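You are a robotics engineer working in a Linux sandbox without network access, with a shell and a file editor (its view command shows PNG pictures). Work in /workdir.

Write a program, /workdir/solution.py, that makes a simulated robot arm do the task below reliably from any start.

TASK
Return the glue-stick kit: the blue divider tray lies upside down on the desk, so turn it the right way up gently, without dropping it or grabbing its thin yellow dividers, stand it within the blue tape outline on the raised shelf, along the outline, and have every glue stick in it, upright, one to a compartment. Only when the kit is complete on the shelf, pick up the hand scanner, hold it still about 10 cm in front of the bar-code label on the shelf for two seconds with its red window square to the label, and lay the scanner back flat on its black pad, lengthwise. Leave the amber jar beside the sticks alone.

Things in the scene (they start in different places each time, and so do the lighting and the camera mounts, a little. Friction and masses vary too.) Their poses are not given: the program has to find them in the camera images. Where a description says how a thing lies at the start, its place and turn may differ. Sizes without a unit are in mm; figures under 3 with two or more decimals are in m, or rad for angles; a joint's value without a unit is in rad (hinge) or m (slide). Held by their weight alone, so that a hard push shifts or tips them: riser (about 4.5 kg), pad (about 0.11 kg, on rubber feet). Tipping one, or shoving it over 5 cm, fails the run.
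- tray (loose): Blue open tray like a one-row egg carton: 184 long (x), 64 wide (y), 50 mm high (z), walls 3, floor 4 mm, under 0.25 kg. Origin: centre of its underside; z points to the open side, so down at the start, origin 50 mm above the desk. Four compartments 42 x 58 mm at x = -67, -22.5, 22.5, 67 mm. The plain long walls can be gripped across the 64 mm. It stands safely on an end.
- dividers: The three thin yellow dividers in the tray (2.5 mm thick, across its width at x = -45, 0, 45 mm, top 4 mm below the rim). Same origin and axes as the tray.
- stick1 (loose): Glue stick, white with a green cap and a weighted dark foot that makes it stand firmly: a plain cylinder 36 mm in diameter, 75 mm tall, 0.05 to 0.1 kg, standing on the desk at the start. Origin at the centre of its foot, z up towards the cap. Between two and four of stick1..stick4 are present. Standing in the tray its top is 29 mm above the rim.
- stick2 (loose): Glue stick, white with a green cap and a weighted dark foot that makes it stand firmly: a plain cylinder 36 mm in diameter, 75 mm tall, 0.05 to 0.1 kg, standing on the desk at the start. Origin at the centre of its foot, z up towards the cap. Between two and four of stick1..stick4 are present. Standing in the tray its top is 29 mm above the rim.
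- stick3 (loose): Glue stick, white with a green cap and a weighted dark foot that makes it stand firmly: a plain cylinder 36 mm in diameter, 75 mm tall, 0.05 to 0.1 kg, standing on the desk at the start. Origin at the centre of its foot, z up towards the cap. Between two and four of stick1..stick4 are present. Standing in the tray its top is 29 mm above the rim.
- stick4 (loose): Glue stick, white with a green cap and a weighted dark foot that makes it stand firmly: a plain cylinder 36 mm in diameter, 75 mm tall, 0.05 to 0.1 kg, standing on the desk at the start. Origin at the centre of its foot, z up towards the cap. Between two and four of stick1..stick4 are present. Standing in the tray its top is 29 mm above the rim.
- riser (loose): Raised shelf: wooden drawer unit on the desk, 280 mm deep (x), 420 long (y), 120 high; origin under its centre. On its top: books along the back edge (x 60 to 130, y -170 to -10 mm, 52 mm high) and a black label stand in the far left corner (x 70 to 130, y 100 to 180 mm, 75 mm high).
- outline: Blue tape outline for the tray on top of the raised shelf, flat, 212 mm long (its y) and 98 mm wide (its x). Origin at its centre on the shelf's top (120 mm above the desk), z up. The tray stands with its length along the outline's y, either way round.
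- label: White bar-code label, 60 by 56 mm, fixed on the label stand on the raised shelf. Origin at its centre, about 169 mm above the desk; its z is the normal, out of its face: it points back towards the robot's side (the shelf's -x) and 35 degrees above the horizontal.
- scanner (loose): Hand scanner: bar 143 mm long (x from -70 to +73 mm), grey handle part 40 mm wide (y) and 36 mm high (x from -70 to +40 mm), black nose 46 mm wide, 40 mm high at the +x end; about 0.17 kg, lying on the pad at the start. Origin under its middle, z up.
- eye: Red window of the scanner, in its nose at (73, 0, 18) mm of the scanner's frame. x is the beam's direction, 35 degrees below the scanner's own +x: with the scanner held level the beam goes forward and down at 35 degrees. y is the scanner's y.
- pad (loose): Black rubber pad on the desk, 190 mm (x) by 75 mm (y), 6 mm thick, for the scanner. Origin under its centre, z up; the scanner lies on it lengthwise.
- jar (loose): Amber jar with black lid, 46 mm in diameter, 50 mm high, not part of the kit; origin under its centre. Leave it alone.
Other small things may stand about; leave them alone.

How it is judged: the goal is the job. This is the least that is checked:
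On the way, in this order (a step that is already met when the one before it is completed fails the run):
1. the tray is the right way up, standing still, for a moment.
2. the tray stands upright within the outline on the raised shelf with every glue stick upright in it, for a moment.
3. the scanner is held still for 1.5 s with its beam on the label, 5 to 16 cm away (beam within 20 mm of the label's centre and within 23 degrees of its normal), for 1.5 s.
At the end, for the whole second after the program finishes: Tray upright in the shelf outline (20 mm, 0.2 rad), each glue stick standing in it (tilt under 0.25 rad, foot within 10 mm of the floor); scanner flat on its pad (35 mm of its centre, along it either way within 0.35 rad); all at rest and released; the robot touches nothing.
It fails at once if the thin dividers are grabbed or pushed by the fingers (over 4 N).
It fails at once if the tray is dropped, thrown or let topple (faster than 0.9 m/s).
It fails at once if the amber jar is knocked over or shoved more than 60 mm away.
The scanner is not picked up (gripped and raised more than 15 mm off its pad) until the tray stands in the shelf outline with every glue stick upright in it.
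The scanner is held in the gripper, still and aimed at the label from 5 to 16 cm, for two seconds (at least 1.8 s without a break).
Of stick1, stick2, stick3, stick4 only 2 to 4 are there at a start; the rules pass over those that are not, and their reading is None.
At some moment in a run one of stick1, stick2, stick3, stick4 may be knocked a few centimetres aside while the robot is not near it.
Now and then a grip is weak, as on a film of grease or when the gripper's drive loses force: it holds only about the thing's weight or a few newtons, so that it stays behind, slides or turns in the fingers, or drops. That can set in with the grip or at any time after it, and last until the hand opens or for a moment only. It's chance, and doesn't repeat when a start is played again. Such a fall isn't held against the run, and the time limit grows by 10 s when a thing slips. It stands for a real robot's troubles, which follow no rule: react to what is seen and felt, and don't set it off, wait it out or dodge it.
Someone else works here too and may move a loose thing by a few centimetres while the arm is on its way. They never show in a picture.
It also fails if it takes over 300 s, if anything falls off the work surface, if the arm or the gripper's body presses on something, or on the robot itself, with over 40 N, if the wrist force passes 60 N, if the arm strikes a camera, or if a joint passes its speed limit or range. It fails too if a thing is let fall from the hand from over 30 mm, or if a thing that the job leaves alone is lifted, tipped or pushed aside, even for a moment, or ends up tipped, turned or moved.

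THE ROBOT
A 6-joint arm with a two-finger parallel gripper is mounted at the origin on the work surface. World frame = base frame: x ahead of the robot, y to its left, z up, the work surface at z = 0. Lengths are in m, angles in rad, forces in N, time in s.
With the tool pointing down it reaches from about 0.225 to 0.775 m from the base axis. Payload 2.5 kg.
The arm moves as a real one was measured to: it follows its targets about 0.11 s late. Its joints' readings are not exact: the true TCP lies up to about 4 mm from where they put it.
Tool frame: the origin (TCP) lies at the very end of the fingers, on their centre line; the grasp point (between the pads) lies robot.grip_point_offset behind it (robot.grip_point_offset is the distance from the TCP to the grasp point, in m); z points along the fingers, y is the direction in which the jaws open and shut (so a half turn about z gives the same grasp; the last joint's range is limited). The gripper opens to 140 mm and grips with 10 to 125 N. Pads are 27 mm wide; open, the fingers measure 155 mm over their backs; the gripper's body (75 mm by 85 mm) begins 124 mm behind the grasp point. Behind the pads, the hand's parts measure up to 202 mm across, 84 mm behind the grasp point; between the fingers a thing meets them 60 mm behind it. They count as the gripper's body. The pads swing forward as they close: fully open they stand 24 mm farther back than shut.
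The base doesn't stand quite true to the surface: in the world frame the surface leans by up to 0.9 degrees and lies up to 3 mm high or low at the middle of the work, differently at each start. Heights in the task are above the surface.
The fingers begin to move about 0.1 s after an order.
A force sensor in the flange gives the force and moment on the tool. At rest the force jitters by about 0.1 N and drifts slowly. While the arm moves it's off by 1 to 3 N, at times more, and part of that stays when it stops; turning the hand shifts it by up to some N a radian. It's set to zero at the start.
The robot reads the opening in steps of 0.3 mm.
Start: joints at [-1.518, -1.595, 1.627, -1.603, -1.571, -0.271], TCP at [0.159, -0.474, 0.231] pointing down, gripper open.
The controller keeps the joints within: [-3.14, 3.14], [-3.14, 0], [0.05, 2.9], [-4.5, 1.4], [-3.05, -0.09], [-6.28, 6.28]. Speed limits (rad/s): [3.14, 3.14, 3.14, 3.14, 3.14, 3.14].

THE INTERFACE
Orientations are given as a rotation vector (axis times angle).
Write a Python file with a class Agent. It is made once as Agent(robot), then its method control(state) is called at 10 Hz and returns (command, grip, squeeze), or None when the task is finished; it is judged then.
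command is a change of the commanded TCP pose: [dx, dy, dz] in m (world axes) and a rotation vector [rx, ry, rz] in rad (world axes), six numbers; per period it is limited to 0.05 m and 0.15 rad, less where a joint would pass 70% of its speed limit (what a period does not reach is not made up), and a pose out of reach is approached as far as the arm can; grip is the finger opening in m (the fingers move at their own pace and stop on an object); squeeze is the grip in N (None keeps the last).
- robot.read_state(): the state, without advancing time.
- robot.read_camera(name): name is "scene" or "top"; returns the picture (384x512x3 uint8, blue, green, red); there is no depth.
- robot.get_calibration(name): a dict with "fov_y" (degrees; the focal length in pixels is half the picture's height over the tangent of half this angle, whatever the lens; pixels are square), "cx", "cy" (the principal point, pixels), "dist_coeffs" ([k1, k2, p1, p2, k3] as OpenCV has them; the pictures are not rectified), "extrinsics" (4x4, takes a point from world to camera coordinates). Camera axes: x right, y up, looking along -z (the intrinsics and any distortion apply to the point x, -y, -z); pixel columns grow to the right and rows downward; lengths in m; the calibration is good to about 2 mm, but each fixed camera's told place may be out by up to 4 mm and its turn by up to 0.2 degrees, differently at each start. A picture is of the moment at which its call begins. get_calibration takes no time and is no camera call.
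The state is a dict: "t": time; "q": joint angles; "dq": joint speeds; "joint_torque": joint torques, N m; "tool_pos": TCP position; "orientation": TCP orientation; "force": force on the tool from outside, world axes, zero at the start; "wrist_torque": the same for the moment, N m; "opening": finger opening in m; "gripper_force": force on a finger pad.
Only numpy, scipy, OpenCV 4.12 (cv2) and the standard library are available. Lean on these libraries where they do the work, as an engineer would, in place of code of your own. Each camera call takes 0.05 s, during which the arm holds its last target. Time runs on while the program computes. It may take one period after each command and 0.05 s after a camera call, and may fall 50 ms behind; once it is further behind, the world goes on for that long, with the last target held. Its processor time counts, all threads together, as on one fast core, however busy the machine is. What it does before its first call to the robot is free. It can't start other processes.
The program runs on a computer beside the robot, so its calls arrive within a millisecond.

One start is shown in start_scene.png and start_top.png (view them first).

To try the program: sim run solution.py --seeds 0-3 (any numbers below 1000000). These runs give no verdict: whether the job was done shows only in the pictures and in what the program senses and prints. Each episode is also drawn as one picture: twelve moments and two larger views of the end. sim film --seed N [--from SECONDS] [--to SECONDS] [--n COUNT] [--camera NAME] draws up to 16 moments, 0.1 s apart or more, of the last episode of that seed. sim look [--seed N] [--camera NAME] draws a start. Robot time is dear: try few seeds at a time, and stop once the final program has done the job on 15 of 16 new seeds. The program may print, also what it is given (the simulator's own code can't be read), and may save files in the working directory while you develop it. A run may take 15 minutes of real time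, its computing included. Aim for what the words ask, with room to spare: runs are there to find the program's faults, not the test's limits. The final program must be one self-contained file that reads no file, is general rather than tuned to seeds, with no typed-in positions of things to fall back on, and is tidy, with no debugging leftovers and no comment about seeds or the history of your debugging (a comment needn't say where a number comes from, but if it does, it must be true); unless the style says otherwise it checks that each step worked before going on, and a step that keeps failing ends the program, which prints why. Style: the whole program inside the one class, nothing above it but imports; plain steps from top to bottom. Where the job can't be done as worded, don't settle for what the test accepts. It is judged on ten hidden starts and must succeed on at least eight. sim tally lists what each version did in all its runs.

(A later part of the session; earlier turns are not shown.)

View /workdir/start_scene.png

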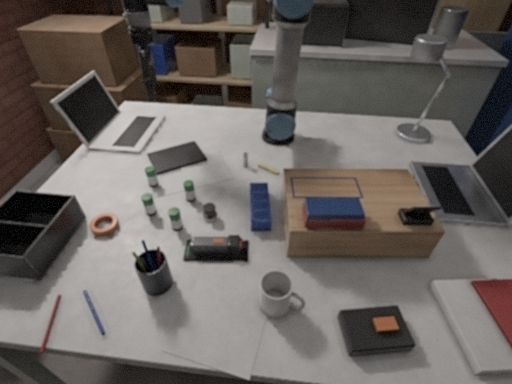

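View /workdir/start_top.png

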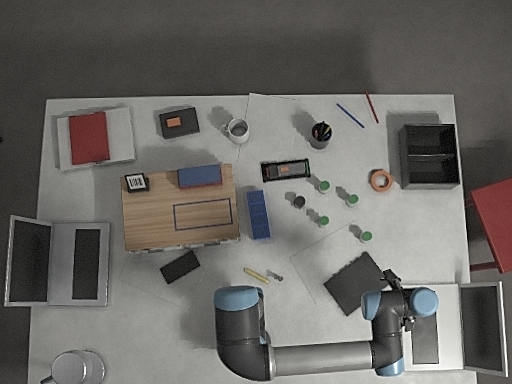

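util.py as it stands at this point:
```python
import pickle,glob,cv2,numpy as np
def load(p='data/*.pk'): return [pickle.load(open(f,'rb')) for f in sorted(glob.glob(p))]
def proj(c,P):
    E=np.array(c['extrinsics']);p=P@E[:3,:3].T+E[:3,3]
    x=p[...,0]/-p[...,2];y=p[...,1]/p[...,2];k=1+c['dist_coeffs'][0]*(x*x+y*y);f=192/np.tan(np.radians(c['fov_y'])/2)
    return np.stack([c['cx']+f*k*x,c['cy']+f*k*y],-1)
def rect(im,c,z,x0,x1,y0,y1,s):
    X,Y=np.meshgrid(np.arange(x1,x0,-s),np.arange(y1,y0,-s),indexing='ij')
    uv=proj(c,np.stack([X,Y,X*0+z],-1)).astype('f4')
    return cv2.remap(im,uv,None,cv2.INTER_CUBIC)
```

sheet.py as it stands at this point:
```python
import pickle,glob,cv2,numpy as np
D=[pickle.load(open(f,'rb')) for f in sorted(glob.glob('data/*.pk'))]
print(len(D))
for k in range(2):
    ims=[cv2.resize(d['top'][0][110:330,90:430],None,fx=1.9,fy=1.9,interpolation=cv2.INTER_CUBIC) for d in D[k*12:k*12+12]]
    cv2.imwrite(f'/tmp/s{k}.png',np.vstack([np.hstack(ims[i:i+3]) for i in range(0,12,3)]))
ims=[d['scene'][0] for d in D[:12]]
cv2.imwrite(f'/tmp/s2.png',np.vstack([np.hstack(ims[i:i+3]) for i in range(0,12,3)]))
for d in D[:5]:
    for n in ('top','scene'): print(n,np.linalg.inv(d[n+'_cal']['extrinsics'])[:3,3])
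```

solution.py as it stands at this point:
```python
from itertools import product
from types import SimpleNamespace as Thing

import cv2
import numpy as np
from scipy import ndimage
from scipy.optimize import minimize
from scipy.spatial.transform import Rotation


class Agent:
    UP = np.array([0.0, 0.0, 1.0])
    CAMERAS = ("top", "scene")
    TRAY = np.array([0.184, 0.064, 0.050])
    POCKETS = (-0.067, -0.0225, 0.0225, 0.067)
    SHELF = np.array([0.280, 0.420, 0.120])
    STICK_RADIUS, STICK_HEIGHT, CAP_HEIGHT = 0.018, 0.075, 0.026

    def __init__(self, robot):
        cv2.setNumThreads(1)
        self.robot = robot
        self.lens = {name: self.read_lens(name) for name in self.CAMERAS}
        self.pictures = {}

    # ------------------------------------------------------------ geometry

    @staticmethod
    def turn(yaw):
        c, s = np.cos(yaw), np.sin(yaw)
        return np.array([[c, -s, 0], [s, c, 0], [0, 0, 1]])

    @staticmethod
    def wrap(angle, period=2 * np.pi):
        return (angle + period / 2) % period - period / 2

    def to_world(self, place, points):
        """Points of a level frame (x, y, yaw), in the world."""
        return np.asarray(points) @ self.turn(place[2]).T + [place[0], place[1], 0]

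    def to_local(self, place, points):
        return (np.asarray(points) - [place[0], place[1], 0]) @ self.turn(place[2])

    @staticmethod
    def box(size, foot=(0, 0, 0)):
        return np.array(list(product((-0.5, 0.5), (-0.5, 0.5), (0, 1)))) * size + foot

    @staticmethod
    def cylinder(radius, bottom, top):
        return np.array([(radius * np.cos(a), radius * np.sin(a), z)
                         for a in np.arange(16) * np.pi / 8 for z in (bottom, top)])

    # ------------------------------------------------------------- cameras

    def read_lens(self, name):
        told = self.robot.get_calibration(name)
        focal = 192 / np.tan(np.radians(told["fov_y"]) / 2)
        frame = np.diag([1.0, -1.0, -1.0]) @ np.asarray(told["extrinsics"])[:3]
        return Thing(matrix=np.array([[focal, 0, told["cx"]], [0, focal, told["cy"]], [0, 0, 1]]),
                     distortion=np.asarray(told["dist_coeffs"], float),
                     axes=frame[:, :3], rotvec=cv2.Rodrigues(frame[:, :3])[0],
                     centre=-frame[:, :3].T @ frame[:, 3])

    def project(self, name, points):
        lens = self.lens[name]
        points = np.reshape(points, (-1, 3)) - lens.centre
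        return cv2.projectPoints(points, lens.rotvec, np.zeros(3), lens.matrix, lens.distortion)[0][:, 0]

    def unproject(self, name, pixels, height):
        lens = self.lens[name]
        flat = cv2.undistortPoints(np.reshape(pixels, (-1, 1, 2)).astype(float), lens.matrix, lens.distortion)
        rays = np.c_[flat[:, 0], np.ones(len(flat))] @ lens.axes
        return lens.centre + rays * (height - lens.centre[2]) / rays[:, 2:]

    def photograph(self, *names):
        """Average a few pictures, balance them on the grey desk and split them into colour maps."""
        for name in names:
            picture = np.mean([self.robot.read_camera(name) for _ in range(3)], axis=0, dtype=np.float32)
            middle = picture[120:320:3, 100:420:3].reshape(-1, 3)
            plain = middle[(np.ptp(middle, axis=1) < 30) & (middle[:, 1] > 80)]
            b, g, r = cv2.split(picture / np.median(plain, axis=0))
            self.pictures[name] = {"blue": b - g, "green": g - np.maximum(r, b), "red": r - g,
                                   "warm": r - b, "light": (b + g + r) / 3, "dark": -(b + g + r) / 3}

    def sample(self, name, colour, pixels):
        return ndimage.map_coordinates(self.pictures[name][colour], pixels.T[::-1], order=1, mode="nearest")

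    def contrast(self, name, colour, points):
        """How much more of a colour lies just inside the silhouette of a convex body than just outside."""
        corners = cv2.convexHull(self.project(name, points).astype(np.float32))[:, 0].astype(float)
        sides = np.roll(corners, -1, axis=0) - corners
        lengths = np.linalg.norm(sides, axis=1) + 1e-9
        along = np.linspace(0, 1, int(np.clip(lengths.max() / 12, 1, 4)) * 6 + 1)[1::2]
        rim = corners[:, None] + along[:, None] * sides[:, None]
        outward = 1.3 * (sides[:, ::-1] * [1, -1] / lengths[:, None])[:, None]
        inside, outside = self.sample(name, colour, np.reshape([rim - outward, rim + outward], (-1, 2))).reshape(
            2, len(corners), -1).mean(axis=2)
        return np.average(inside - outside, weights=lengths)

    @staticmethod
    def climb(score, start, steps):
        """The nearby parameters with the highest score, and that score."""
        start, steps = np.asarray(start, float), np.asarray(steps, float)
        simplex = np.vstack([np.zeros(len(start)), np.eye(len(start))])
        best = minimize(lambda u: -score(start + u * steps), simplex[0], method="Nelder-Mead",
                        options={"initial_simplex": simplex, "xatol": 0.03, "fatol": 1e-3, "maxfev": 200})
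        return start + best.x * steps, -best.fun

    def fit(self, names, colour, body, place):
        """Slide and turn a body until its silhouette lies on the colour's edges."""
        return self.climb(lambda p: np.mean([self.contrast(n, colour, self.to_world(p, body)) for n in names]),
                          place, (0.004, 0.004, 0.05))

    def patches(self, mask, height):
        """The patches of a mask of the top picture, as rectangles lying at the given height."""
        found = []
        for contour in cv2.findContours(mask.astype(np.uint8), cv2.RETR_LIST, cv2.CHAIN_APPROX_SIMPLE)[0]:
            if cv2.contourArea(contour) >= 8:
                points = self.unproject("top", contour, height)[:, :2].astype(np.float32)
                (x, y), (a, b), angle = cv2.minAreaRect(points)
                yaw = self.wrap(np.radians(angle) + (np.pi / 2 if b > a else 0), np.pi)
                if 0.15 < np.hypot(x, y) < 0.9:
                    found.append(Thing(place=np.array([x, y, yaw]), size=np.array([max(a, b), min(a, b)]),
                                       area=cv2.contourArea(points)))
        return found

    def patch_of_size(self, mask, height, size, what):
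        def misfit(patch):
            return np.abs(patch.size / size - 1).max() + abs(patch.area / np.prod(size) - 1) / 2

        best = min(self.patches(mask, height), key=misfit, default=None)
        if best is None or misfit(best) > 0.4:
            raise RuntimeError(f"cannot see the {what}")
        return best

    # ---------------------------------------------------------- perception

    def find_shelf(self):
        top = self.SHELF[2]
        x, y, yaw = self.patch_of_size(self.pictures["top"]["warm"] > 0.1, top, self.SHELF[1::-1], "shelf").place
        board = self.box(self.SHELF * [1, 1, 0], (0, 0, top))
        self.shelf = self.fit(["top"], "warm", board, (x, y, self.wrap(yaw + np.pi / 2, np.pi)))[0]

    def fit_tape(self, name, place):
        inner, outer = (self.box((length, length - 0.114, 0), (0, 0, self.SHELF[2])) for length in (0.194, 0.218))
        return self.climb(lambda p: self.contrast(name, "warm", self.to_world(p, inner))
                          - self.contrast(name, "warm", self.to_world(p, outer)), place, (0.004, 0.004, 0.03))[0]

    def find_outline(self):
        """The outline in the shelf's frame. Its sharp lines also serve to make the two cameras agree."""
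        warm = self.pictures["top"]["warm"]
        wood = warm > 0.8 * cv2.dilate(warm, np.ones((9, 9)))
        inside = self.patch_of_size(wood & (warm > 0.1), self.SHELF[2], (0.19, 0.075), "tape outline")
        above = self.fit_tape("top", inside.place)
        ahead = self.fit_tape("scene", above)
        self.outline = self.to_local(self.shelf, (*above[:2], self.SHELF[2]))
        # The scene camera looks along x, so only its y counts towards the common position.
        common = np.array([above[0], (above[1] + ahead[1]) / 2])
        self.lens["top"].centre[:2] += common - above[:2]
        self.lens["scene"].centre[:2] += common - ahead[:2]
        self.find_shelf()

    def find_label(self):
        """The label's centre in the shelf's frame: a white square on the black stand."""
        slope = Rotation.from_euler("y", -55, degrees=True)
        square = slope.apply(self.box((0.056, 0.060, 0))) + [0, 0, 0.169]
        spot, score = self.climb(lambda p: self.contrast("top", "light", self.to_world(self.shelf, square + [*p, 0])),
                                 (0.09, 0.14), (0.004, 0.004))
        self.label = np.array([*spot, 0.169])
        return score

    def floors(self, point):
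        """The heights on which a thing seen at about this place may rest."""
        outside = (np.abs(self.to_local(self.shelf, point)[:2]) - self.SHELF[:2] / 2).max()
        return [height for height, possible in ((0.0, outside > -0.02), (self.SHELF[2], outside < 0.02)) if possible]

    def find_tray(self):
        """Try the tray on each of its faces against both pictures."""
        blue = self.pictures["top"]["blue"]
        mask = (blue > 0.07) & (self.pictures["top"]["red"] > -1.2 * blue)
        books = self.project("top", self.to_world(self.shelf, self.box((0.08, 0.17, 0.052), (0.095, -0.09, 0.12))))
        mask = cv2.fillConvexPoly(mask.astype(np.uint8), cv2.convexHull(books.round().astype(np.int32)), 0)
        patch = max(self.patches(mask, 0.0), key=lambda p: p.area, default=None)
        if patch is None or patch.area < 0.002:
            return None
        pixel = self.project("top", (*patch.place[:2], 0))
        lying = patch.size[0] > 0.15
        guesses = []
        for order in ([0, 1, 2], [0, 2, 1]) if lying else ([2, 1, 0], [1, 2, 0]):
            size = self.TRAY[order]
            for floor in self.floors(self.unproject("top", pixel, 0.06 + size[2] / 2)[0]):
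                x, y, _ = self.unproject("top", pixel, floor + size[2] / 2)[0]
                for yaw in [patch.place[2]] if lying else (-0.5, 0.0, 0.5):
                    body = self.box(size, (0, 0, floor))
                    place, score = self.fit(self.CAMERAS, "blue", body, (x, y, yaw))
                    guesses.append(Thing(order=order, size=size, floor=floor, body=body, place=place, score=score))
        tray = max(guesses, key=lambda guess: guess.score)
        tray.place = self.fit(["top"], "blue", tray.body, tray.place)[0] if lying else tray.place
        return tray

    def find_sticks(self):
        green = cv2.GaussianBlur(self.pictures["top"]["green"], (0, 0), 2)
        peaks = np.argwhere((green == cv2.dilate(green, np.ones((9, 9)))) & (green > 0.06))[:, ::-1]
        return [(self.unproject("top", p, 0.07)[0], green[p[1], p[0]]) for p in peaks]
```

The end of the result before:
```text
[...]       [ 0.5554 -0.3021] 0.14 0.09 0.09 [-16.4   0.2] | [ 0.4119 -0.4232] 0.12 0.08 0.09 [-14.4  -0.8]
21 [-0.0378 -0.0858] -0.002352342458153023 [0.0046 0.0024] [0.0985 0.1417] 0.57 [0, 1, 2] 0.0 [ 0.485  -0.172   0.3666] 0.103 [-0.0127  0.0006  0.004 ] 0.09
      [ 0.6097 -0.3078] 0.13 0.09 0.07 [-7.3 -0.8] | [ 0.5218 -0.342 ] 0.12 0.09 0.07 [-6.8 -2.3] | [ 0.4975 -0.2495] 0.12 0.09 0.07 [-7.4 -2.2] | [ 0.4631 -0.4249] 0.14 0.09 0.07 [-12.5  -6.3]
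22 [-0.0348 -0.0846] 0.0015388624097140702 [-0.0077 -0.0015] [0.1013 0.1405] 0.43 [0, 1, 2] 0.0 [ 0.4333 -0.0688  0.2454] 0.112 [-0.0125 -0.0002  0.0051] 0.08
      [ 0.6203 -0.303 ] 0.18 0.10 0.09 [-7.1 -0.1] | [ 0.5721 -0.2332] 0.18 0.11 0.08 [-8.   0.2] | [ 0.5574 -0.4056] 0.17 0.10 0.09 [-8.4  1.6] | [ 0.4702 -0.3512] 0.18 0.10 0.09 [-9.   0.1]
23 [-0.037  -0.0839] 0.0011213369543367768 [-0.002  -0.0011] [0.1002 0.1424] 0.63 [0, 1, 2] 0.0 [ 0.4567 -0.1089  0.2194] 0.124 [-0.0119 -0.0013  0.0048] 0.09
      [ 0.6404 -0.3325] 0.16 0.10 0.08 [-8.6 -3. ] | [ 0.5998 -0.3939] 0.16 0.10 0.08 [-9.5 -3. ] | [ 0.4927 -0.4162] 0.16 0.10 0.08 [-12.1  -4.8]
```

```bash
cd /workdir; python3 - <<'E'
s=open('solution.py').read()
s=s[:s.index("    # ---------------------------------------------------------- perception")]
i=s.index("    UP = ");j=s.index("    # ------------------------------------------------------------ geometry")
s=s[:i]+'''    """Returns the glue-stick kit to the shelf, then scans the shelf's label.

    A hand pose is (x, y, z, yaw, lean): the jaws stay level, and a positive lean tips the wrist
    towards the yaw direction. A place is (x, y, yaw). The steps are generators that yield one
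    command per control period.
    """

    CAMERAS = ("top", "scene")
    TRAY = np.array([0.184, 0.064, 0.050])
    POCKETS = (-0.067, -0.0225, 0.0225, 0.067)
    SHELF = np.array([0.280, 0.420, 0.120])
    STICK_RADIUS, STICK_HEIGHT, CAP_HEIGHT = 0.018, 0.075, 0.026
    PAD = np.array([0.190, 0.075, 0.006])
    TRAVEL_HEIGHT = 0.29
    LEAN = np.pi / 4

    class Retry(Exception):
        """A step went wrong, and the hand may be opened for a fresh look."""

    def __init__(self, robot):
        cv2.setNumThreads(1)
        self.robot = robot
        self.lens = {name: self.read_lens(name) for name in self.CAMERAS}
        self.pictures = {}
        self.state = robot.read_state()
        finger_axis = Rotation.from_rotvec(self.state["orientation"]).apply([1, 0, 0])
        self.pose = np.array([*self.state["tool_pos"], np.arctan2(finger_axis[1], finger_axis[0]), 0.0])
        self.parking = self.pose.copy()
        self.opening, self.squeeze, self.held_width = 0.07, 30.0, None
        self.stick_count, self.open_side, self.pad = None, np.array([1.0, 0, 0]), None
        self.steps = self.job()

    def control(self, state):
        self.state = state
        try:
            return next(self.steps, None)
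        except RuntimeError as reason:
            print(f"Stopped at {state['t']:.0f} s: {reason}")
            return None

    # ------------------------------------------------------------- the job

    def job(self):
        self.survey()
        scanned = False
        setbacks = {}
        while True:
            if not self.tray_in_outline():
                step = self.move_tray
            elif any(stick.pocket is None for stick in self.sticks):
                step = self.move_stick
            elif not scanned:
                step = self.scan_label
            else:
                print(f"Finished at {self.state['t']:.0f} s with {self.stick_count} sticks in the tray.")
                return
            try:
                yield from step()
                scanned = scanned or step == self.scan_label
            except self.Retry as reason:
                print(f"{self.state['t']:.0f} s, {step.__name__}: {reason}")
                setbacks[step] = setbacks.get(step, 0) + 1
                if setbacks[step] > 5:
                    raise RuntimeError(f"{step.__name__} keeps failing: {reason}")
                yield from self.release()
            yield from self.park()
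            self.look()

    def tray_in_outline(self):
        offset = self.to_local(self.shelf, (*self.tray.place[:2], 0)) - self.outline
        askew = self.wrap(self.tray.place[2] - self.shelf[2] - np.pi / 2, np.pi)
        return self.tray.upright and np.abs(offset[:2]).max() < 0.011 and abs(askew) < 0.08

    def move_tray(self):
        """Carry the tray to the outline, with a quarter turn about the jaws unless it is upright."""
        tray = self.tray
        grasp, width = self.plan_tray_grasp()
        yield from self.pick(grasp, width, 0.026, 30, "blue", self.to_world(tray.place, tray.body))
        held = self.to_hand(grasp, self.to_world(tray.place, tray.body))
        reach = np.linalg.norm(held[:, ::2], axis=1).max() if grasp[4] else held[:, 2].max() + 0.06
        height = self.SHELF[2] + reach + 0.02
        yield from self.move(self.at_height(max(height, grasp[2] + 0.03)))

        yaw = grasp[3] + self.wrap(self.shelf[2] + np.pi / 2 - grasp[3], np.pi)
        goal = self.over_outline(held, yaw, -grasp[4])
        yield from self.move([*goal[:2], height, yaw, grasp[4]])
        yield from self.move([*goal[:2], height, yaw, goal[4]])
        self.open_side = self.turn(yaw)[:, 0]
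        yield from self.move(goal + [0, 0, 0.02, 0, 0])
        yield from self.wait(0.3)
        self.photograph("scene", "top")
        yield from self.set_down(goal[2])
        yield from self.release()

    def over_outline(self, held, yaw, lean):
        """The hand pose that stands a held body in the middle of the outline."""
        body = self.from_hand([0, 0, 0, yaw, lean], held)
        foot = [*body[:, :2].mean(axis=0), body[:, 2].min()]
        return np.array([*(self.to_world(self.shelf, self.outline) - foot), yaw, lean])

    def plan_tray_grasp(self):
        """A clear grasp near the tray's middle: leaning, so that it can be turned, if there is room."""
        tray = self.tray
        obstacles = self.obstacles(self.sticks)
        options = []
        for side, lean, shift in product((0, np.pi), (self.LEAN, 0), np.arange(-4, 5) * 0.015):
            yaw = self.wrap(tray.place[2] + side)
            on_end = tray.size[2] == self.TRAY[0]
            if lean and (tray.upright or (on_end and self.turn(yaw)[:, 0] @ self.open_side < 0)):
                continue
            if on_end and lean:
                point = (tray.size[0] / 2 - 0.016, 0, tray.size[2] / 2 + shift)
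            else:
                point = (0 if on_end else shift, 0, tray.size[2] - (0.016 if lean else 0.008))
            point = self.to_world((*tray.place[:2], yaw), point) + [0, 0, tray.floor]
            pose = self.from_hand([*point, yaw, lean], [0, 0, self.robot.grip_point_offset])
            pose = np.array([*pose, yaw, lean])
            room = self.clearance(pose, tray.size[1] + 0.026, obstacles)
            options.append((min(room, 0.016) - 0.1 * abs(shift) - (0 if lean else 0.011) - 0.0005 * abs(yaw), room, pose))
        _, room, pose = max(options, key=lambda option: option[0])
        if room < 0:
            raise RuntimeError("there is no room to grasp the tray")
        return pose, tray.size[1]

    def move_stick(self):
        stick, grasp = self.plan_stick_grasp()
        taken = [other.pocket for other in self.sticks]
        pocket = next(k for k in (1, 2, 0, 3) if k not in taken)
        yield from self.pick(grasp, 2 * self.STICK_RADIUS, 0.026, 25, "green", self.to_world(stick.place, stick.cap))
        yield from self.move(self.at_height(self.TRAVEL_HEIGHT))

        hang = grasp[2] - stick.floor
        yaw = grasp[3] + self.wrap(self.tray.place[2] - grasp[3], np.pi)
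        x, y, seat = self.to_world(self.tray.place, (self.POCKETS[pocket], 0, self.SHELF[2] + 0.004 + hang))
        yield from self.move([x, y, self.TRAVEL_HEIGHT, yaw, 0])
        yield from self.wait(0.3)
        self.photograph("scene")
        yield from self.move(self.at_height(seat + 0.06))
        yield from self.wait(0.3)
        self.photograph("scene")
        yield from self.set_down(seat)
        yield from self.release(0.016)

    def plan_stick_grasp(self):
        """The loose stick and the jaw direction with the most room around the fingers."""
        options = []
        for stick in self.sticks:
            if stick.pocket is None:
                obstacles = self.obstacles([other for other in self.sticks if other is not stick]) + [self.tray]
                for yaw in np.arange(-12, 0) * np.pi / 12 + 0.1:
                    pose = np.array([*stick.place[:2], stick.floor + self.STICK_HEIGHT - 0.02, yaw, 0])
                    room = self.clearance(pose, 0.062, obstacles)
                    options.append((min(room, 0.03) - 0.003 * abs(yaw + np.pi / 2), room, stick, pose))
        _, room, stick, pose = max(options, key=lambda option: option[0])
        if room < 0:
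            raise RuntimeError("there is no room to grasp a stick")
        return stick, pose

    def scan_label(self):
        scanner = self.find_scanner()
        grasp = np.array([*scanner.place[:2], scanner.floor + 0.012, scanner.place[2], 0])
        yield from self.pick(grasp, 0.040, 0.028, 50, "red", self.to_world(scanner.place, scanner.button))
        yield from self.move(self.at_height(self.TRAVEL_HEIGHT))
        slope = np.radians(35)
        window = self.label + 0.1 * np.array([-np.cos(slope), 0, np.sin(slope)])
        aim = np.array([*self.to_world(self.shelf, window - [0.073, 0, 0.018 - 0.012]), self.shelf[2], 0])
        yield from self.move([*aim[:2], self.TRAVEL_HEIGHT, aim[3], 0])
        yield from self.move(aim)
        yield from self.wait(2.8)
        self.photograph("scene", "top")
        yield from self.move(self.at_height(self.TRAVEL_HEIGHT))
        yaw = grasp[3] + self.wrap(self.pad[2] - grasp[3], np.pi)
        yield from self.move([*self.pad[:2], self.TRAVEL_HEIGHT, yaw, 0])
        yield from self.move(self.at_height(grasp[2] + 0.02))
        yield from self.wait(0.3)
        self.photograph("scene", "top")
        yield from self.set_down(grasp[2])
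        yield from self.release()

    # -------------------------------------------------------------- motion

    def command(self, pose):
        """Send the hand to a pose for one period, and see that it still holds what it held."""
        pose = np.asarray(pose, float)
        swing = Rotation.from_matrix(self.hand_axes(pose) @ self.hand_axes(self.pose).T).as_rotvec()
        change, self.pose = np.r_[pose[:3] - self.pose[:3], swing], pose
        yield change, self.opening, self.squeeze
        if self.held_width and self.state["opening"] < self.held_width - 0.008:
            raise self.Retry("it slipped out of the hand")

    def wait(self, seconds):
        for _ in range(round(seconds * 10)):
            yield from self.command(self.pose)

    def at_height(self, z):
        return np.array([*self.pose[:2], z, *self.pose[3:]])

    def move(self, goal, speed=0.3):
        start, way = self.pose, np.asarray(goal) - self.pose
        distance, angle = np.linalg.norm(way[:3]), np.linalg.norm(way[3:])
        periods = int(np.ceil(10 * max(distance / speed, angle / 0.8, 2 * distance ** 0.5, angle ** 0.5)))
        for share in np.linspace(0, 1, periods + 1)[1:]:
            yield from self.command(start + way * share ** 2 * (3 - 2 * share))

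    def feel_down(self, lowest, step, limit):
        """Go down in steps until something pushes back; tells whether it did."""
        rest = self.state["force"][2]
        while self.pose[2] > lowest + 1e-6:
            yield from self.command(self.at_height(max(self.pose[2] - step, lowest)))
            if self.state["force"][2] - rest > limit:
                yield from self.command(self.at_height(self.state["tool_pos"][2]))
                return True
        return False

    def pick(self, grasp, width, gap, squeeze, colour, mark):
        """Come down on a thing, making sure on the way that its coloured mark has not moved, and grip it."""
        before = self.locate(colour, mark)
        self.opening = width + gap
        hover = mark[:, 2].max() + 0.035
        yield from self.move(self.at_height(max(self.pose[2], self.TRAVEL_HEIGHT, hover)))
        yield from self.move([*grasp[:2], self.pose[2], *grasp[3:]])
        yield from self.move(self.at_height(hover))
        yield from self.wait(0.2)
        self.photograph("scene")
        if np.linalg.norm(self.locate(colour, mark) - before) > 0.008:
            raise self.Retry("it has been moved")
        if (yield from self.feel_down(grasp[2], 0.004, 8)):
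            raise self.Retry("the fingers met something on the way down")
        yield from self.wait(0.2)
        self.opening, self.squeeze = 0.0, squeeze
        yield from self.settle_fingers()
        if abs(self.state["opening"] - width) > 0.006:
            raise self.Retry(f"the fingers closed to {self.state['opening'] * 1000:.0f} mm")
        self.held_width = self.state["opening"]

    def settle_fingers(self):
        yield from self.wait(0.3)
        for _ in range(20):
            last = self.state["opening"]
            yield from self.wait(0.1)
            if abs(self.state["opening"] - last) < 0.0004:
                break

    def set_down(self, expected):
        touched = yield from self.feel_down(expected + 0.012, 0.002, 4)
        return touched or (yield from self.feel_down(expected - 0.015, 0.001, 3))

    def release(self, gap=0.026):
        if self.opening == 0:
            self.opening, self.held_width = (self.held_width or self.state["opening"]) + gap, None
            yield from self.settle_fingers()

    def park(self):
        """Rise clear and swing out of the cameras' way."""
        yield from self.move(self.at_height(max(self.pose[2] + 0.01, self.TRAVEL_HEIGHT + (0.05 if self.pose[4] else 0))))
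        yield from self.move([*self.parking[:2], self.pose[2], *self.parking[3:]], 0.35)
        yield from self.wait(0.2)

'''+s[j:]
s=s.replace('''    @staticmethod
    def box(''','''    def hand_axes(self, pose):
        c, s = np.cos(pose[4]), np.sin(pose[4])
        return self.turn(pose[3]) @ np.array([[c, 0, -s], [0, -1, 0], [-s, 0, -c]])

    def from_hand(self, pose, points):
        return np.asarray(points) @ self.hand_axes(pose).T + pose[:3]

    def to_hand(self, pose, points):
        return (points - pose[:3]) @ self.hand_axes(pose)

    def clearance(self, pose, opening, obstacles):
        """The least distance from the hand to the obstacles; negative also when the pose is out of reach."""
        if not 0.3 < np.linalg.norm(self.from_hand(pose, [0, 0, -0.34])[:2]) < 0.8:
            return -1.0
        back = np.r_[0:0.14:0.01, 0.14:0.41:0.03]
        stations = (0, 0.035, 0.07, 0.09, 0.18, 0.2, 0.4)
        knuckles = max(opening / 2 + 0.031, 0.068)
        wide = np.interp(back, stations, (*(opening / 2 + np.array([0.008, 0.014, 0.03])), knuckles, 0.068, 0.045, 0.06))
        thick = np.interp(back, stations, (0.014, 0.014, 0.014, 0.019, 0.04, 0.045, 0.06))
        points = self.from_hand(pose, np.vstack([np.c_[thick * a, wide * b, -back]
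                                                 for a, b in product((-1, 0, 1), (-1, -0.8, 0.8, 1))]))
        gaps = []
        for thing in obstacles:
            beside = np.abs(self.to_local(thing.place, points)[:, :2]) - thing.size[:2] / 2
            beside = np.linalg.norm(beside.clip(0), axis=1) + beside.max(axis=1).clip(None, 0)
            if getattr(thing, "round", False):
                beside = np.linalg.norm(points[:, :2] - thing.place[:2], axis=1) - thing.size[0] / 2
            gaps.append(np.maximum(beside, points[:, 2] - thing.floor - thing.size[2]).min())
        return min(gaps)

    def obstacles(self, sticks):
        fixed = [((0, 0), self.SHELF), ((0.095, -0.09), (0.07, 0.16, 0.172)), ((0.1, 0.14), (0.06, 0.08, 0.195))]
        return [Thing(place=(*self.to_world(self.shelf, (*at, 0))[:2], self.shelf[2]), size=np.array(size), floor=0)
                for at, size in fixed] + self.bystanders + sticks

    @staticmethod
    def box(''')
s+='''    def locate(self, colour, body):
        """How far from the given points the scene camera sees a body, in x and y."""
        def score(shift):
            return self.contrast("scene", colour, body + [*shift, 0])

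        return self.climb(score, (0, 0), (0.006, 0.004))[0]

    # ---------------------------------------------------------- perception

    def survey(self):
        """The first look, which also finds what is fixed on the shelf."""
        self.photograph(*self.CAMERAS)
        self.find_shelf()
        self.find_outline()
        self.find_label()
        self.pad = self.find_pad(self.patch_of_size(self.pictures["top"]["light"] < 0.42, 0.006, self.PAD[:2], "pad").place)
        self.look()

    def look(self):
        self.photograph(*self.CAMERAS)
        self.find_shelf()
        self.pad = self.find_pad(self.pad)
        self.tray = self.find_tray()
        self.sticks = self.find_sticks()
        self.bystanders = self.find_bystanders()

    def find_shelf(self):
        top = self.SHELF[2]
        x, y, yaw = self.patch_of_size(self.pictures["top"]["warm"] > 0.1, top, self.SHELF[1::-1], "shelf").place
        board = self.box(self.SHELF * [1, 1, 0], (0, 0, top))
        self.shelf = self.fit(["top"], "warm", board, (x, y, self.wrap(yaw + np.pi / 2, np.pi)))[0]

    def fit_tape(self, name, place):
        inner, outer = (self.box((length, length - 0.114, 0), (0, 0, self.SHELF[2])) for length in (0.194, 0.218))
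        return self.climb(lambda p: self.contrast(name, "warm", self.to_world(p, inner))
                          - self.contrast(name, "warm", self.to_world(p, outer)), place, (0.004, 0.004, 0.03))[0]

    def find_outline(self):
        """The outline in the shelf's frame. Both cameras see its y well, so they are made to meet half way."""
        warm = self.pictures["top"]["warm"]
        wood = (warm > 0.1) & (warm > 0.8 * cv2.dilate(warm, np.ones((9, 9))))
        above = self.fit_tape("top", self.patch_of_size(wood, self.SHELF[2], (0.19, 0.075), "tape outline").place)
        self.outline = self.to_local(self.shelf, (*above[:2], self.SHELF[2]))
        disagreement = self.fit_tape("scene", above)[1] - above[1]
        self.lens["top"].centre[1] += disagreement / 2
        self.lens["scene"].centre[1] -= disagreement / 2
        self.shelf[1] += disagreement / 2

    def find_label(self):
        """The label's centre in the shelf's frame: a white square on the black stand."""
        square = Rotation.from_euler("y", -55, degrees=True).apply(self.box((0.056, 0.060, 0))) + [0, 0, 0.169]
        spot, score = self.climb(lambda p: self.contrast("top", "light", self.to_world(self.shelf, square + [*p, 0])),
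                                 (0.1, 0.14), (0.004, 0.004))
        if score < 0.1:
            raise RuntimeError("cannot see the label")
        self.label = np.array([*spot, 0.169])

    def find_pad(self, near):
        return self.fit(["top"], "dark", self.box(self.PAD), near)[0]

    def floors(self, point):
        """The heights on which a thing seen at about this place may rest."""
        outside = (np.abs(self.to_local(self.shelf, point)[:2]) - self.SHELF[:2] / 2).max()
        return [height for height, possible in ((0.0, outside > -0.02), (self.SHELF[2], outside < 0.02)) if possible]

    def find_tray(self):
        """Try the tray on each of its faces against both pictures."""
        blue = self.pictures["top"]["blue"]
        mask = ((blue > 0.06) & (self.pictures["top"]["red"] > -1.2 * blue)).astype(np.uint8)
        books = self.project("top", self.to_world(self.shelf, self.box((0.08, 0.17, 0.052), (0.095, -0.09, 0.12))))
        cv2.fillConvexPoly(mask, cv2.convexHull(books.round().astype(np.int32)), 0)
        patch = max(self.patches(mask, 0.0), key=lambda p: p.area, default=None)
        if patch is None or patch.area < 0.002:
            raise RuntimeError("cannot see the tray")
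        pixel = self.project("top", (*patch.place[:2], 0))
        lying = patch.size[0] > 0.15
        guesses = []
        for order in ([0, 1, 2], [0, 2, 1]) if lying else ([2, 1, 0],):
            size = self.TRAY[order]
            for floor in self.floors(self.unproject("top", pixel, 0.06 + size[2] / 2)[0]):
                x, y, _ = self.unproject("top", pixel, floor + size[2] / 2)[0]
                body = self.box(size, (0, 0, floor))
                for yaw in [patch.place[2]] if lying else np.arange(4) * np.pi / 4:
                    place, score = self.fit(["top"], "blue", body, (x, y, yaw))
                    placed = self.to_world(place, body)
                    shift = self.locate("blue", placed).clip(-0.015, 0.015)
                    score += self.contrast("scene", "blue", placed + [*shift, 0])
                    guesses.append(Thing(size=size, floor=floor, body=body, place=place, score=score))
        tray = max(guesses, key=lambda guess: guess.score)
        tray.yellow = self.divider_strength(tray)
        tray.upright = tray.size[2] == self.TRAY[2] and tray.yellow > 0.02
        return tray

    def divider_strength(self, tray):
        """How much yellower the tray is where an upright tray has its dividers than between them."""
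        def yellowness(stations):
            points = [(x, y, tray.floor + 0.04) for x in stations for y in (-0.02, -0.01, 0, 0.01, 0.02)]
            return -self.sample("top", "blue", self.project("top", self.to_world(tray.place, points))).mean()

        return yellowness((-0.045, 0, 0.045)) - yellowness(self.POCKETS)

    def find_sticks(self):
        """Green caps from above; the scene camera tells at which height each one is."""
        green = cv2.GaussianBlur(self.pictures["top"]["green"], (0, 0), 1.5)
        peaks = np.argwhere((green == cv2.dilate(green, np.ones((9, 9)))) & (green > 0.04))[:, ::-1]
        sticks = []
        for pixel in peaks:
            point = self.unproject("top", pixel, 0.13)[0]
            if not 0.2 < np.linalg.norm(point[:2]) < 0.85:
                continue
            guesses = []
            for floor in self.floors(point):
                cap = self.cylinder(self.STICK_RADIUS, floor + self.STICK_HEIGHT - self.CAP_HEIGHT, floor + self.STICK_HEIGHT)
                start = self.unproject("top", pixel, floor + 0.065)[0, :2]
                spot, sharpness = self.climb(lambda p: self.contrast("top", "green", cap + [*p, 0]), start, (0.004, 0.004))
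                shift = self.locate("green", cap + [*spot, 0]).clip(-0.012, 0.012)
                guesses.append(Thing(place=np.array([*spot, 0]), size=np.array([0.036, 0.036, self.STICK_HEIGHT]),
                                     round=True, floor=floor, cap=cap, sharpness=sharpness,
                                     score=self.contrast("scene", "green", cap + [*(spot + shift), 0])))
            sticks.append(max(guesses, key=lambda guess: guess.score))
        sticks.sort(key=lambda stick: -stick.sharpness)
        if self.stick_count is None:
            self.stick_count = sum(stick.sharpness > 0.6 * sticks[0].sharpness for stick in sticks)
        if len(sticks) < max(self.stick_count, 2):
            raise RuntimeError("cannot see all the glue sticks")
        for stick in sticks:
            x, y, _ = self.to_local(self.tray.place, stick.place)
            inside = [k for k, centre in enumerate(self.POCKETS) if abs(x - centre) < 0.012 and abs(y) < 0.02]
            stick.pocket = inside[0] if inside else None
        return sticks[:self.stick_count]

    def find_bystanders(self):
        """Dark things to keep the fingers away from: round lids like the jar's, and taller pots."""
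        light = self.pictures["top"]["light"]
        spots = cv2.GaussianBlur(light, (0, 0), 7) - cv2.GaussianBlur(light, (0, 0), 3.5)
        peaks = np.argwhere((spots == cv2.dilate(spots, np.ones((11, 11)))) & (spots > 0.08))[:, ::-1]
        lid = self.cylinder(0.022, 0.04, 0.05)
        things = []
        for point in self.unproject("top", peaks, 0.05):
            if 0.2 < np.linalg.norm(point[:2]) < 0.8:
                spot, score = self.climb(lambda p: self.contrast("top", "dark", lid + [*p, 0]), point[:2], (0.004, 0.004))
                if score > 0.25:
                    things.append(Thing(place=(*spot, 0), size=np.array([0.046, 0.046, 0.05]), floor=0, round=True, score=score))
        for patch in self.patches(light < 0.42, 0.1):
            if 0.06 < patch.size[1] and patch.size[0] < 0.12 and self.floors((*patch.place[:2], 0)) == [0]:
                things.append(Thing(place=patch.place, size=np.array([0.12, 0.12, 0.17]), floor=0, round=True))
        return things

    def find_scanner(self):
        """The orange button, the red window ahead of it and the grey back of the handle."""
        floor = self.PAD[2]
        button = self.box((0.03, 0.02, 0), (0.015, 0, floor + 0.037))
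        window = self.box((0.012, 0.034, 0), (0.075, 0, floor + 0.025))
        handle = self.box((0.11, 0.04, 0), (-0.015, 0, floor + 0.036))

        def score(place):
            return sum(weight * self.contrast("top", colour, self.to_world(place, part)) for weight, colour, part
                       in ((2, "red", button), (2, "red", window), (1, "light", handle)))

        red = cv2.GaussianBlur(self.pictures["top"]["red"], (0, 0), 1.5)
        spots = red - cv2.GaussianBlur(red, (0, 0), 5)
        peaks = np.argwhere((spots == cv2.dilate(spots, np.ones((7, 7)))) & (spots > 0.03))[:, ::-1]
        starts = [(*(point - self.turn(yaw)[:, 0] * 0.015)[:2], yaw) for point in self.unproject("top", peaks, 0.043)
                  if np.linalg.norm(point[:2] - self.pad[:2]) < 0.12 for yaw in np.arange(-18, 18) * np.pi / 18]
        if not starts:
            raise RuntimeError("cannot see the scanner")
        place, best = self.climb(score, max(starts, key=score), (0.003, 0.003, 0.05))
        return Thing(place=place, floor=floor, button=button, score=best)
'''
open('solution.py','w').write(s)
E
cat > t1.py <<'E'
from util import *
import time
from solution import Agent
class R:
    def __init__(s,d): s.d=d;s.i=0;s.grip_point_offset=.0188
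    def get_calibration(s,n): return s.d[n+'_cal']
    def read_state(s): return s.d['state']
    def read_camera(s,n): s.i+=1; return s.d[n][s.i%len(s.d[n])]
np.set_printoptions(precision=3,suppress=True,linewidth=200)
def draw(a,name,im,f=3):
    im=cv2.resize(im,None,fx=f,fy=f,interpolation=cv2.INTER_CUBIC)
    def hull(P,c): cv2.polylines(im,[cv2.convexHull(((a.project(name,P)+.5)*f-.5).round().astype('i4'))],True,c,1)
    for t in a.obstacles(a.sticks)+[a.tray]:
        hull(a.to_world(t.place,a.cylinder(t.size[0]/2,t.floor,t.floor+t.size[2]) if getattr(t,'round',0) else a.box(t.size,(0,0,t.floor))),(0,255,255))
    hull(a.to_world(a.pad,a.box(a.PAD)),(255,0,255))
    try:
        s=a.find_scanner();hull(a.to_world(s.place,a.box((.143,.04,0),(.0015,0,.042))),(0,0,255))
    except RuntimeError: pass
    return im
if __name__=='__main__':
  o=[]
  for k,d in enumerate(load()):
    a=Agent(R(d));t=time.time();a.survey();t=time.time()-t;s=a.find_scanner()
    g,w=a.plan_tray_grasp()
    print(k,round(t,2),a.tray.size,round(a.tray.yellow,3),len(a.sticks),np.array([getattr(b,'score',9) for b in a.bystanders]),'sc',a.to_local(a.pad,[*s.place[:2],0])[:2],round(s.place[2],2),round(s.score,2),'g',g[3:],a.to_local(a.tray.place,a.from_hand(g,[0,0,-.0188]))[0].round(3),round(a.clearance(g,.09,a.obstacles(a.sticks)),3))
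    o.append(draw(a,'top',d['top'][0],2)[220:580,200:820])
  for k in (0,1): cv2.imwrite(f'/tmp/s{k}.png',np.vstack([np.hstack(o[i:i+3]) for i in range(k*12,k*12+12,3)]))
E
python3 t1.py
```

View /tmp/s1.png

```text
0 0.37 [0.184 0.064 0.05 ] -0.054 4 [0.324 0.362 0.419 0.331 0.307 0.288 0.304 0.297 0.257 0.351 0.634 0.311 0.296 0.291 0.306 0.498 0.52  0.306 0.321 0.339 0.318 0.251 0.427 0.25  0.266 0.429 0.402 9.   ] sc [ 0.006 -0.003] 1.67 0.72 g [0.429 0.785] 0.0 0.043
1 0.38 [0.184 0.064 0.05 ] -0.065 3 [0.254 0.369 0.361 0.368 0.415 0.497 0.334 0.315 0.299 0.311 0.401 0.41  0.35  0.497 0.618 0.339 0.259 0.347 0.389 0.43  0.372 0.338 0.539 0.431 0.395 0.288 0.253 0.258 0.301 0.442 0.332 0.437 0.26
 9.   ] sc [ 0.003 -0.007] 1.55 0.74 g [-0.081  0.785] 0.0 0.047
2 0.37 [0.184 0.064 0.05 ] -0.066 3 [0.431 0.356 0.386 0.388 0.345 0.251 0.255 0.378 0.587 0.357 0.329 0.3   0.321 0.353 0.264 0.379 0.451 0.47  0.258 0.301 0.34  0.378 0.492 0.277 0.266 0.392 0.407 0.253 9.   ] sc [ 0.004 -0.005] 1.62 0.68 g [-0.29   0.785] 0.0 0.026
3 0.36 [0.184 0.064 0.05 ] -0.039 3 [0.305 0.428 0.333 0.395 0.256 0.642 0.384 0.266 0.334 0.263 0.301 0.322 0.532 0.39  0.381 0.34  0.284 0.503 0.289 0.262 0.404 0.46  9.   ] sc [ 0.001 -0.004] 1.62 0.81 g [-0.306  0.785] 0.0 0.035
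4 0.34 [0.184 0.064 0.05 ] -0.041 3 [0.346 0.415 0.439 0.253 0.267 0.256 0.377 0.646 0.349 0.401 0.451 0.278 0.302 0.399 0.383 0.41  0.496 0.387 0.318 0.398 0.278 0.252 0.289 0.268 0.253 0.523 9.   ] sc [-0.014  0.002] 1.36 0.7 g [0.407 0.785] -0.06 0.016
5 0.34 [0.184 0.064 0.05 ] -0.054 4 [0.265 0.335 0.324 0.384 0.4   0.252 0.327 0.643 0.339 0.364 0.264 0.357 0.323 0.31  0.465 0.297 0.567 0.252 0.327 0.257 0.336 0.289 0.308 0.474 0.298 0.251 0.348 0.437 9.   ] sc [ 0.005 -0.001] 1.56 0.66 g [-0.302  0.785] 0.0 0.055
6 0.34 [0.184 0.064 0.05 ] -0.069 3 [0.336 0.416 0.285 0.272 0.622 0.282 0.332 0.283 0.336 0.306 0.336 0.462 0.33  0.492 0.276 0.303 0.343 0.268 0.43  0.275 0.26  0.414 0.381 9.   ] sc [0.008 0.002] 1.46 0.62 g [0.239 0.785] 0.0 0.026
7 0.36 [0.184 0.064 0.05 ] -0.057 4 [0.337 0.316 0.261 0.361 0.527 0.296 0.258 0.256 0.289 0.263 0.302 0.345 0.253 0.342 0.377 0.331 0.32 ] sc [0.005 0.004] 1.58 0.65 g [-0.093  0.785] 0.0 0.026
8 0.38 [0.184 0.064 0.05 ] -0.055 4 [0.254 0.381 0.381 0.273 0.374 0.339 0.331 0.327 0.275 0.254 0.619 0.428 0.298 0.447 0.356 0.258 0.28  0.28  0.322 0.315 0.289 0.452 0.326 0.277 0.266 0.418 0.354 9.   ] sc [-0.006  0.   ] 1.45 0.63 g [-0.115  0.785] -0.015 0.018
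9 0.34 [0.184 0.064 0.05 ] -0.046 2 [0.45  0.404 0.402 0.302 0.254 0.667 0.251 0.388 0.26  0.254 0.39  0.272 0.366 0.301 0.549 0.516 0.273 0.275 0.267 0.426 0.404 0.413 0.486 0.295 0.366 0.363 0.477 0.269 0.326 9.   ] sc [-0.012  0.005] 1.47 0.89 g [-2.76   0.785] 0.0 0.031
10 0.35 [0.184 0.064 0.05 ] -0.048 2 [0.252 0.372 0.394 0.286 0.548 0.34  0.259 0.285 0.356 0.328 0.294 0.38  0.255 0.261 0.445 0.429 9.   ] sc [ 0.008 -0.003] 1.59 0.71 g [0.364 0.785] 0.0 0.064
11 0.35 [0.184 0.064 0.05 ] -0.078 2 [0.34  0.393 0.339 0.356 0.294 0.529 0.365 0.431 0.385 0.409 0.384 0.254 0.53  0.362 0.284 0.257 0.441 0.457 0.285 0.35  0.418 0.488 0.418 0.462 0.303 0.284 0.371 0.462 0.441 0.328 9.   ] sc [ 0.012 -0.004] 1.72 0.71 g [2.793 0.785] 0.0 0.074
12 0.34 [0.184 0.064 0.05 ] -0.084 2 [0.281 0.352 0.452 0.267 0.283 0.274 0.328 0.665 0.352 0.281 0.305 0.294 0.509 0.381 0.396 0.383 0.37  0.497 0.304 0.355 0.423 0.418 9.   ] sc [ 0.01  -0.004] 1.7 0.73 g [0.112 0.785] 0.015 0.015
13 0.36 [0.184 0.064 0.05 ] -0.065 4 [0.351 0.318 0.304 0.544 0.265 0.375 0.328 0.313 0.36  0.268 0.252 0.414 0.34  0.265 0.293 0.381 0.339 0.399 0.254 0.291 0.267 0.256 0.303 0.328 0.393 9.   ] sc [-0.007  0.001] 1.48 0.63 g [-2.952  0.785] 0.0 0.022
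14 0.39 [0.184 0.064 0.05 ] -0.067 4 [0.349 0.4   0.454 0.428 0.458 0.328 0.258 0.701 0.402 0.288 0.298 0.336 0.413 0.303 0.534 0.493 0.258 0.427 0.377 0.469 0.458 0.291 0.378 0.296 0.265 0.383 0.39  0.263 0.323 0.402 9.   ] sc [0.003 0.005] 1.44 0.92 g [0.201 0.785] 0.0 0.014
15 0.32 [0.184 0.064 0.05 ] -0.074 4 [0.326 0.365 0.293 0.27  0.272 0.521 0.257 0.251 0.37  0.328 0.251 0.363 0.302 0.398 0.426 0.373 0.348 0.401 0.376 0.352 0.413 0.332 0.25  0.3   0.385 0.364 9.   ] sc [ 0.012 -0.005] 1.75 0.7 g [-0.219  0.785] 0.0 0.039
16 0.32 [0.184 0.064 0.05 ] -0.045 3 [0.348 0.43  0.36  0.585 0.274 0.309 0.329 0.251 0.302 0.386 0.443 0.461 0.262 0.281 0.381 0.306 0.253 0.391 0.419 0.421 0.471 0.406 0.355 0.409 0.277 0.367 0.337 0.36  9.   ] sc [ 0.009 -0.005] 1.68 0.85 g [-2.833  0.785] 0.0 0.059
17 0.34 [0.184 0.064 0.05 ] -0.056 3 [0.384 0.349 0.338 0.253 0.54  0.293 0.298 0.306 0.284 0.255 0.358 0.272 0.388 0.275 0.328 0.334 9.   ] sc [ 0.009 -0.006] 1.52 0.58 g [0.096 0.785] 0.0 0.026
18 0.39 [0.184 0.064 0.05 ] -0.098 4 [0.432 0.276 0.399 0.256 0.643 0.263 0.396 0.291 0.277 0.27  0.423 0.386 0.328 0.522 0.619 0.264 0.297 0.27  0.401 0.253 0.287 0.319 0.305 0.427 0.522 0.352 0.369 0.447 0.322 0.287 0.534 9.   ] sc [-0.008 -0.009] 1.49 0.89 g [0.067 0.785] 0.0 0.026
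19 0.32 [0.184 0.064 0.05 ] -0.05 3 [0.331 0.29  0.391 0.264 0.559 0.253 0.268 0.25  0.321 0.302 0.272 0.298 0.321 0.45  0.356 0.272 0.254 0.403 0.352 0.272 0.393 0.251 0.281 0.421 0.385 0.26  9.   ] sc [ 0.003 -0.003] 1.57 0.75 g [0.042 0.785] 0.0 0.025
20 0.33 [0.184 0.064 0.05 ] -0.074 2 [0.381 0.324 0.265 0.272 0.404 0.254 0.284 0.324 0.365 0.317 0.321 0.368 0.274 0.347 0.341 0.312 0.263 0.415 0.437 0.25  9.   ] sc [ 0.013 -0.019] -2.6 0.31 g [0.437 0.785] 0.0 0.027
21 0.35 [0.184 0.064 0.05 ] -0.028 4 [0.361 0.256 0.4   0.272 0.35  0.276 0.351 0.545 0.329 0.253 0.359 0.277 0.268 0.438 0.583 0.309 0.322 0.426 0.276 0.26  0.295 0.251 0.354 0.362 9.    9.   ] sc [0.006 0.002] 1.46 0.59 g [0.368 0.785] 0.03 0.015
22 0.35 [0.184 0.064 0.05 ] -0.082 4 [0.296 0.351 0.274 0.264 0.27  0.267 0.33  0.306 0.256 0.633 0.354 0.269 0.255 0.454 0.306 0.382 0.266 0.306 0.443 0.257 0.35  0.377] sc [ 0.003 -0.001] 1.63 0.61 g [0.242 0.785] 0.0 0.026
23 0.33 [0.184 0.064 0.05 ] -0.077 3 [0.414 0.389 0.277 0.269 0.255 0.304 0.586 0.288 0.303 0.324 0.265 0.263 0.253 0.254 0.327 0.318 0.314 0.302 0.264 0.261 0.262 9.   ] sc [ 0.01  -0.005] 1.68 0.89 g [0.22  0.785] 0.0 0.063
```

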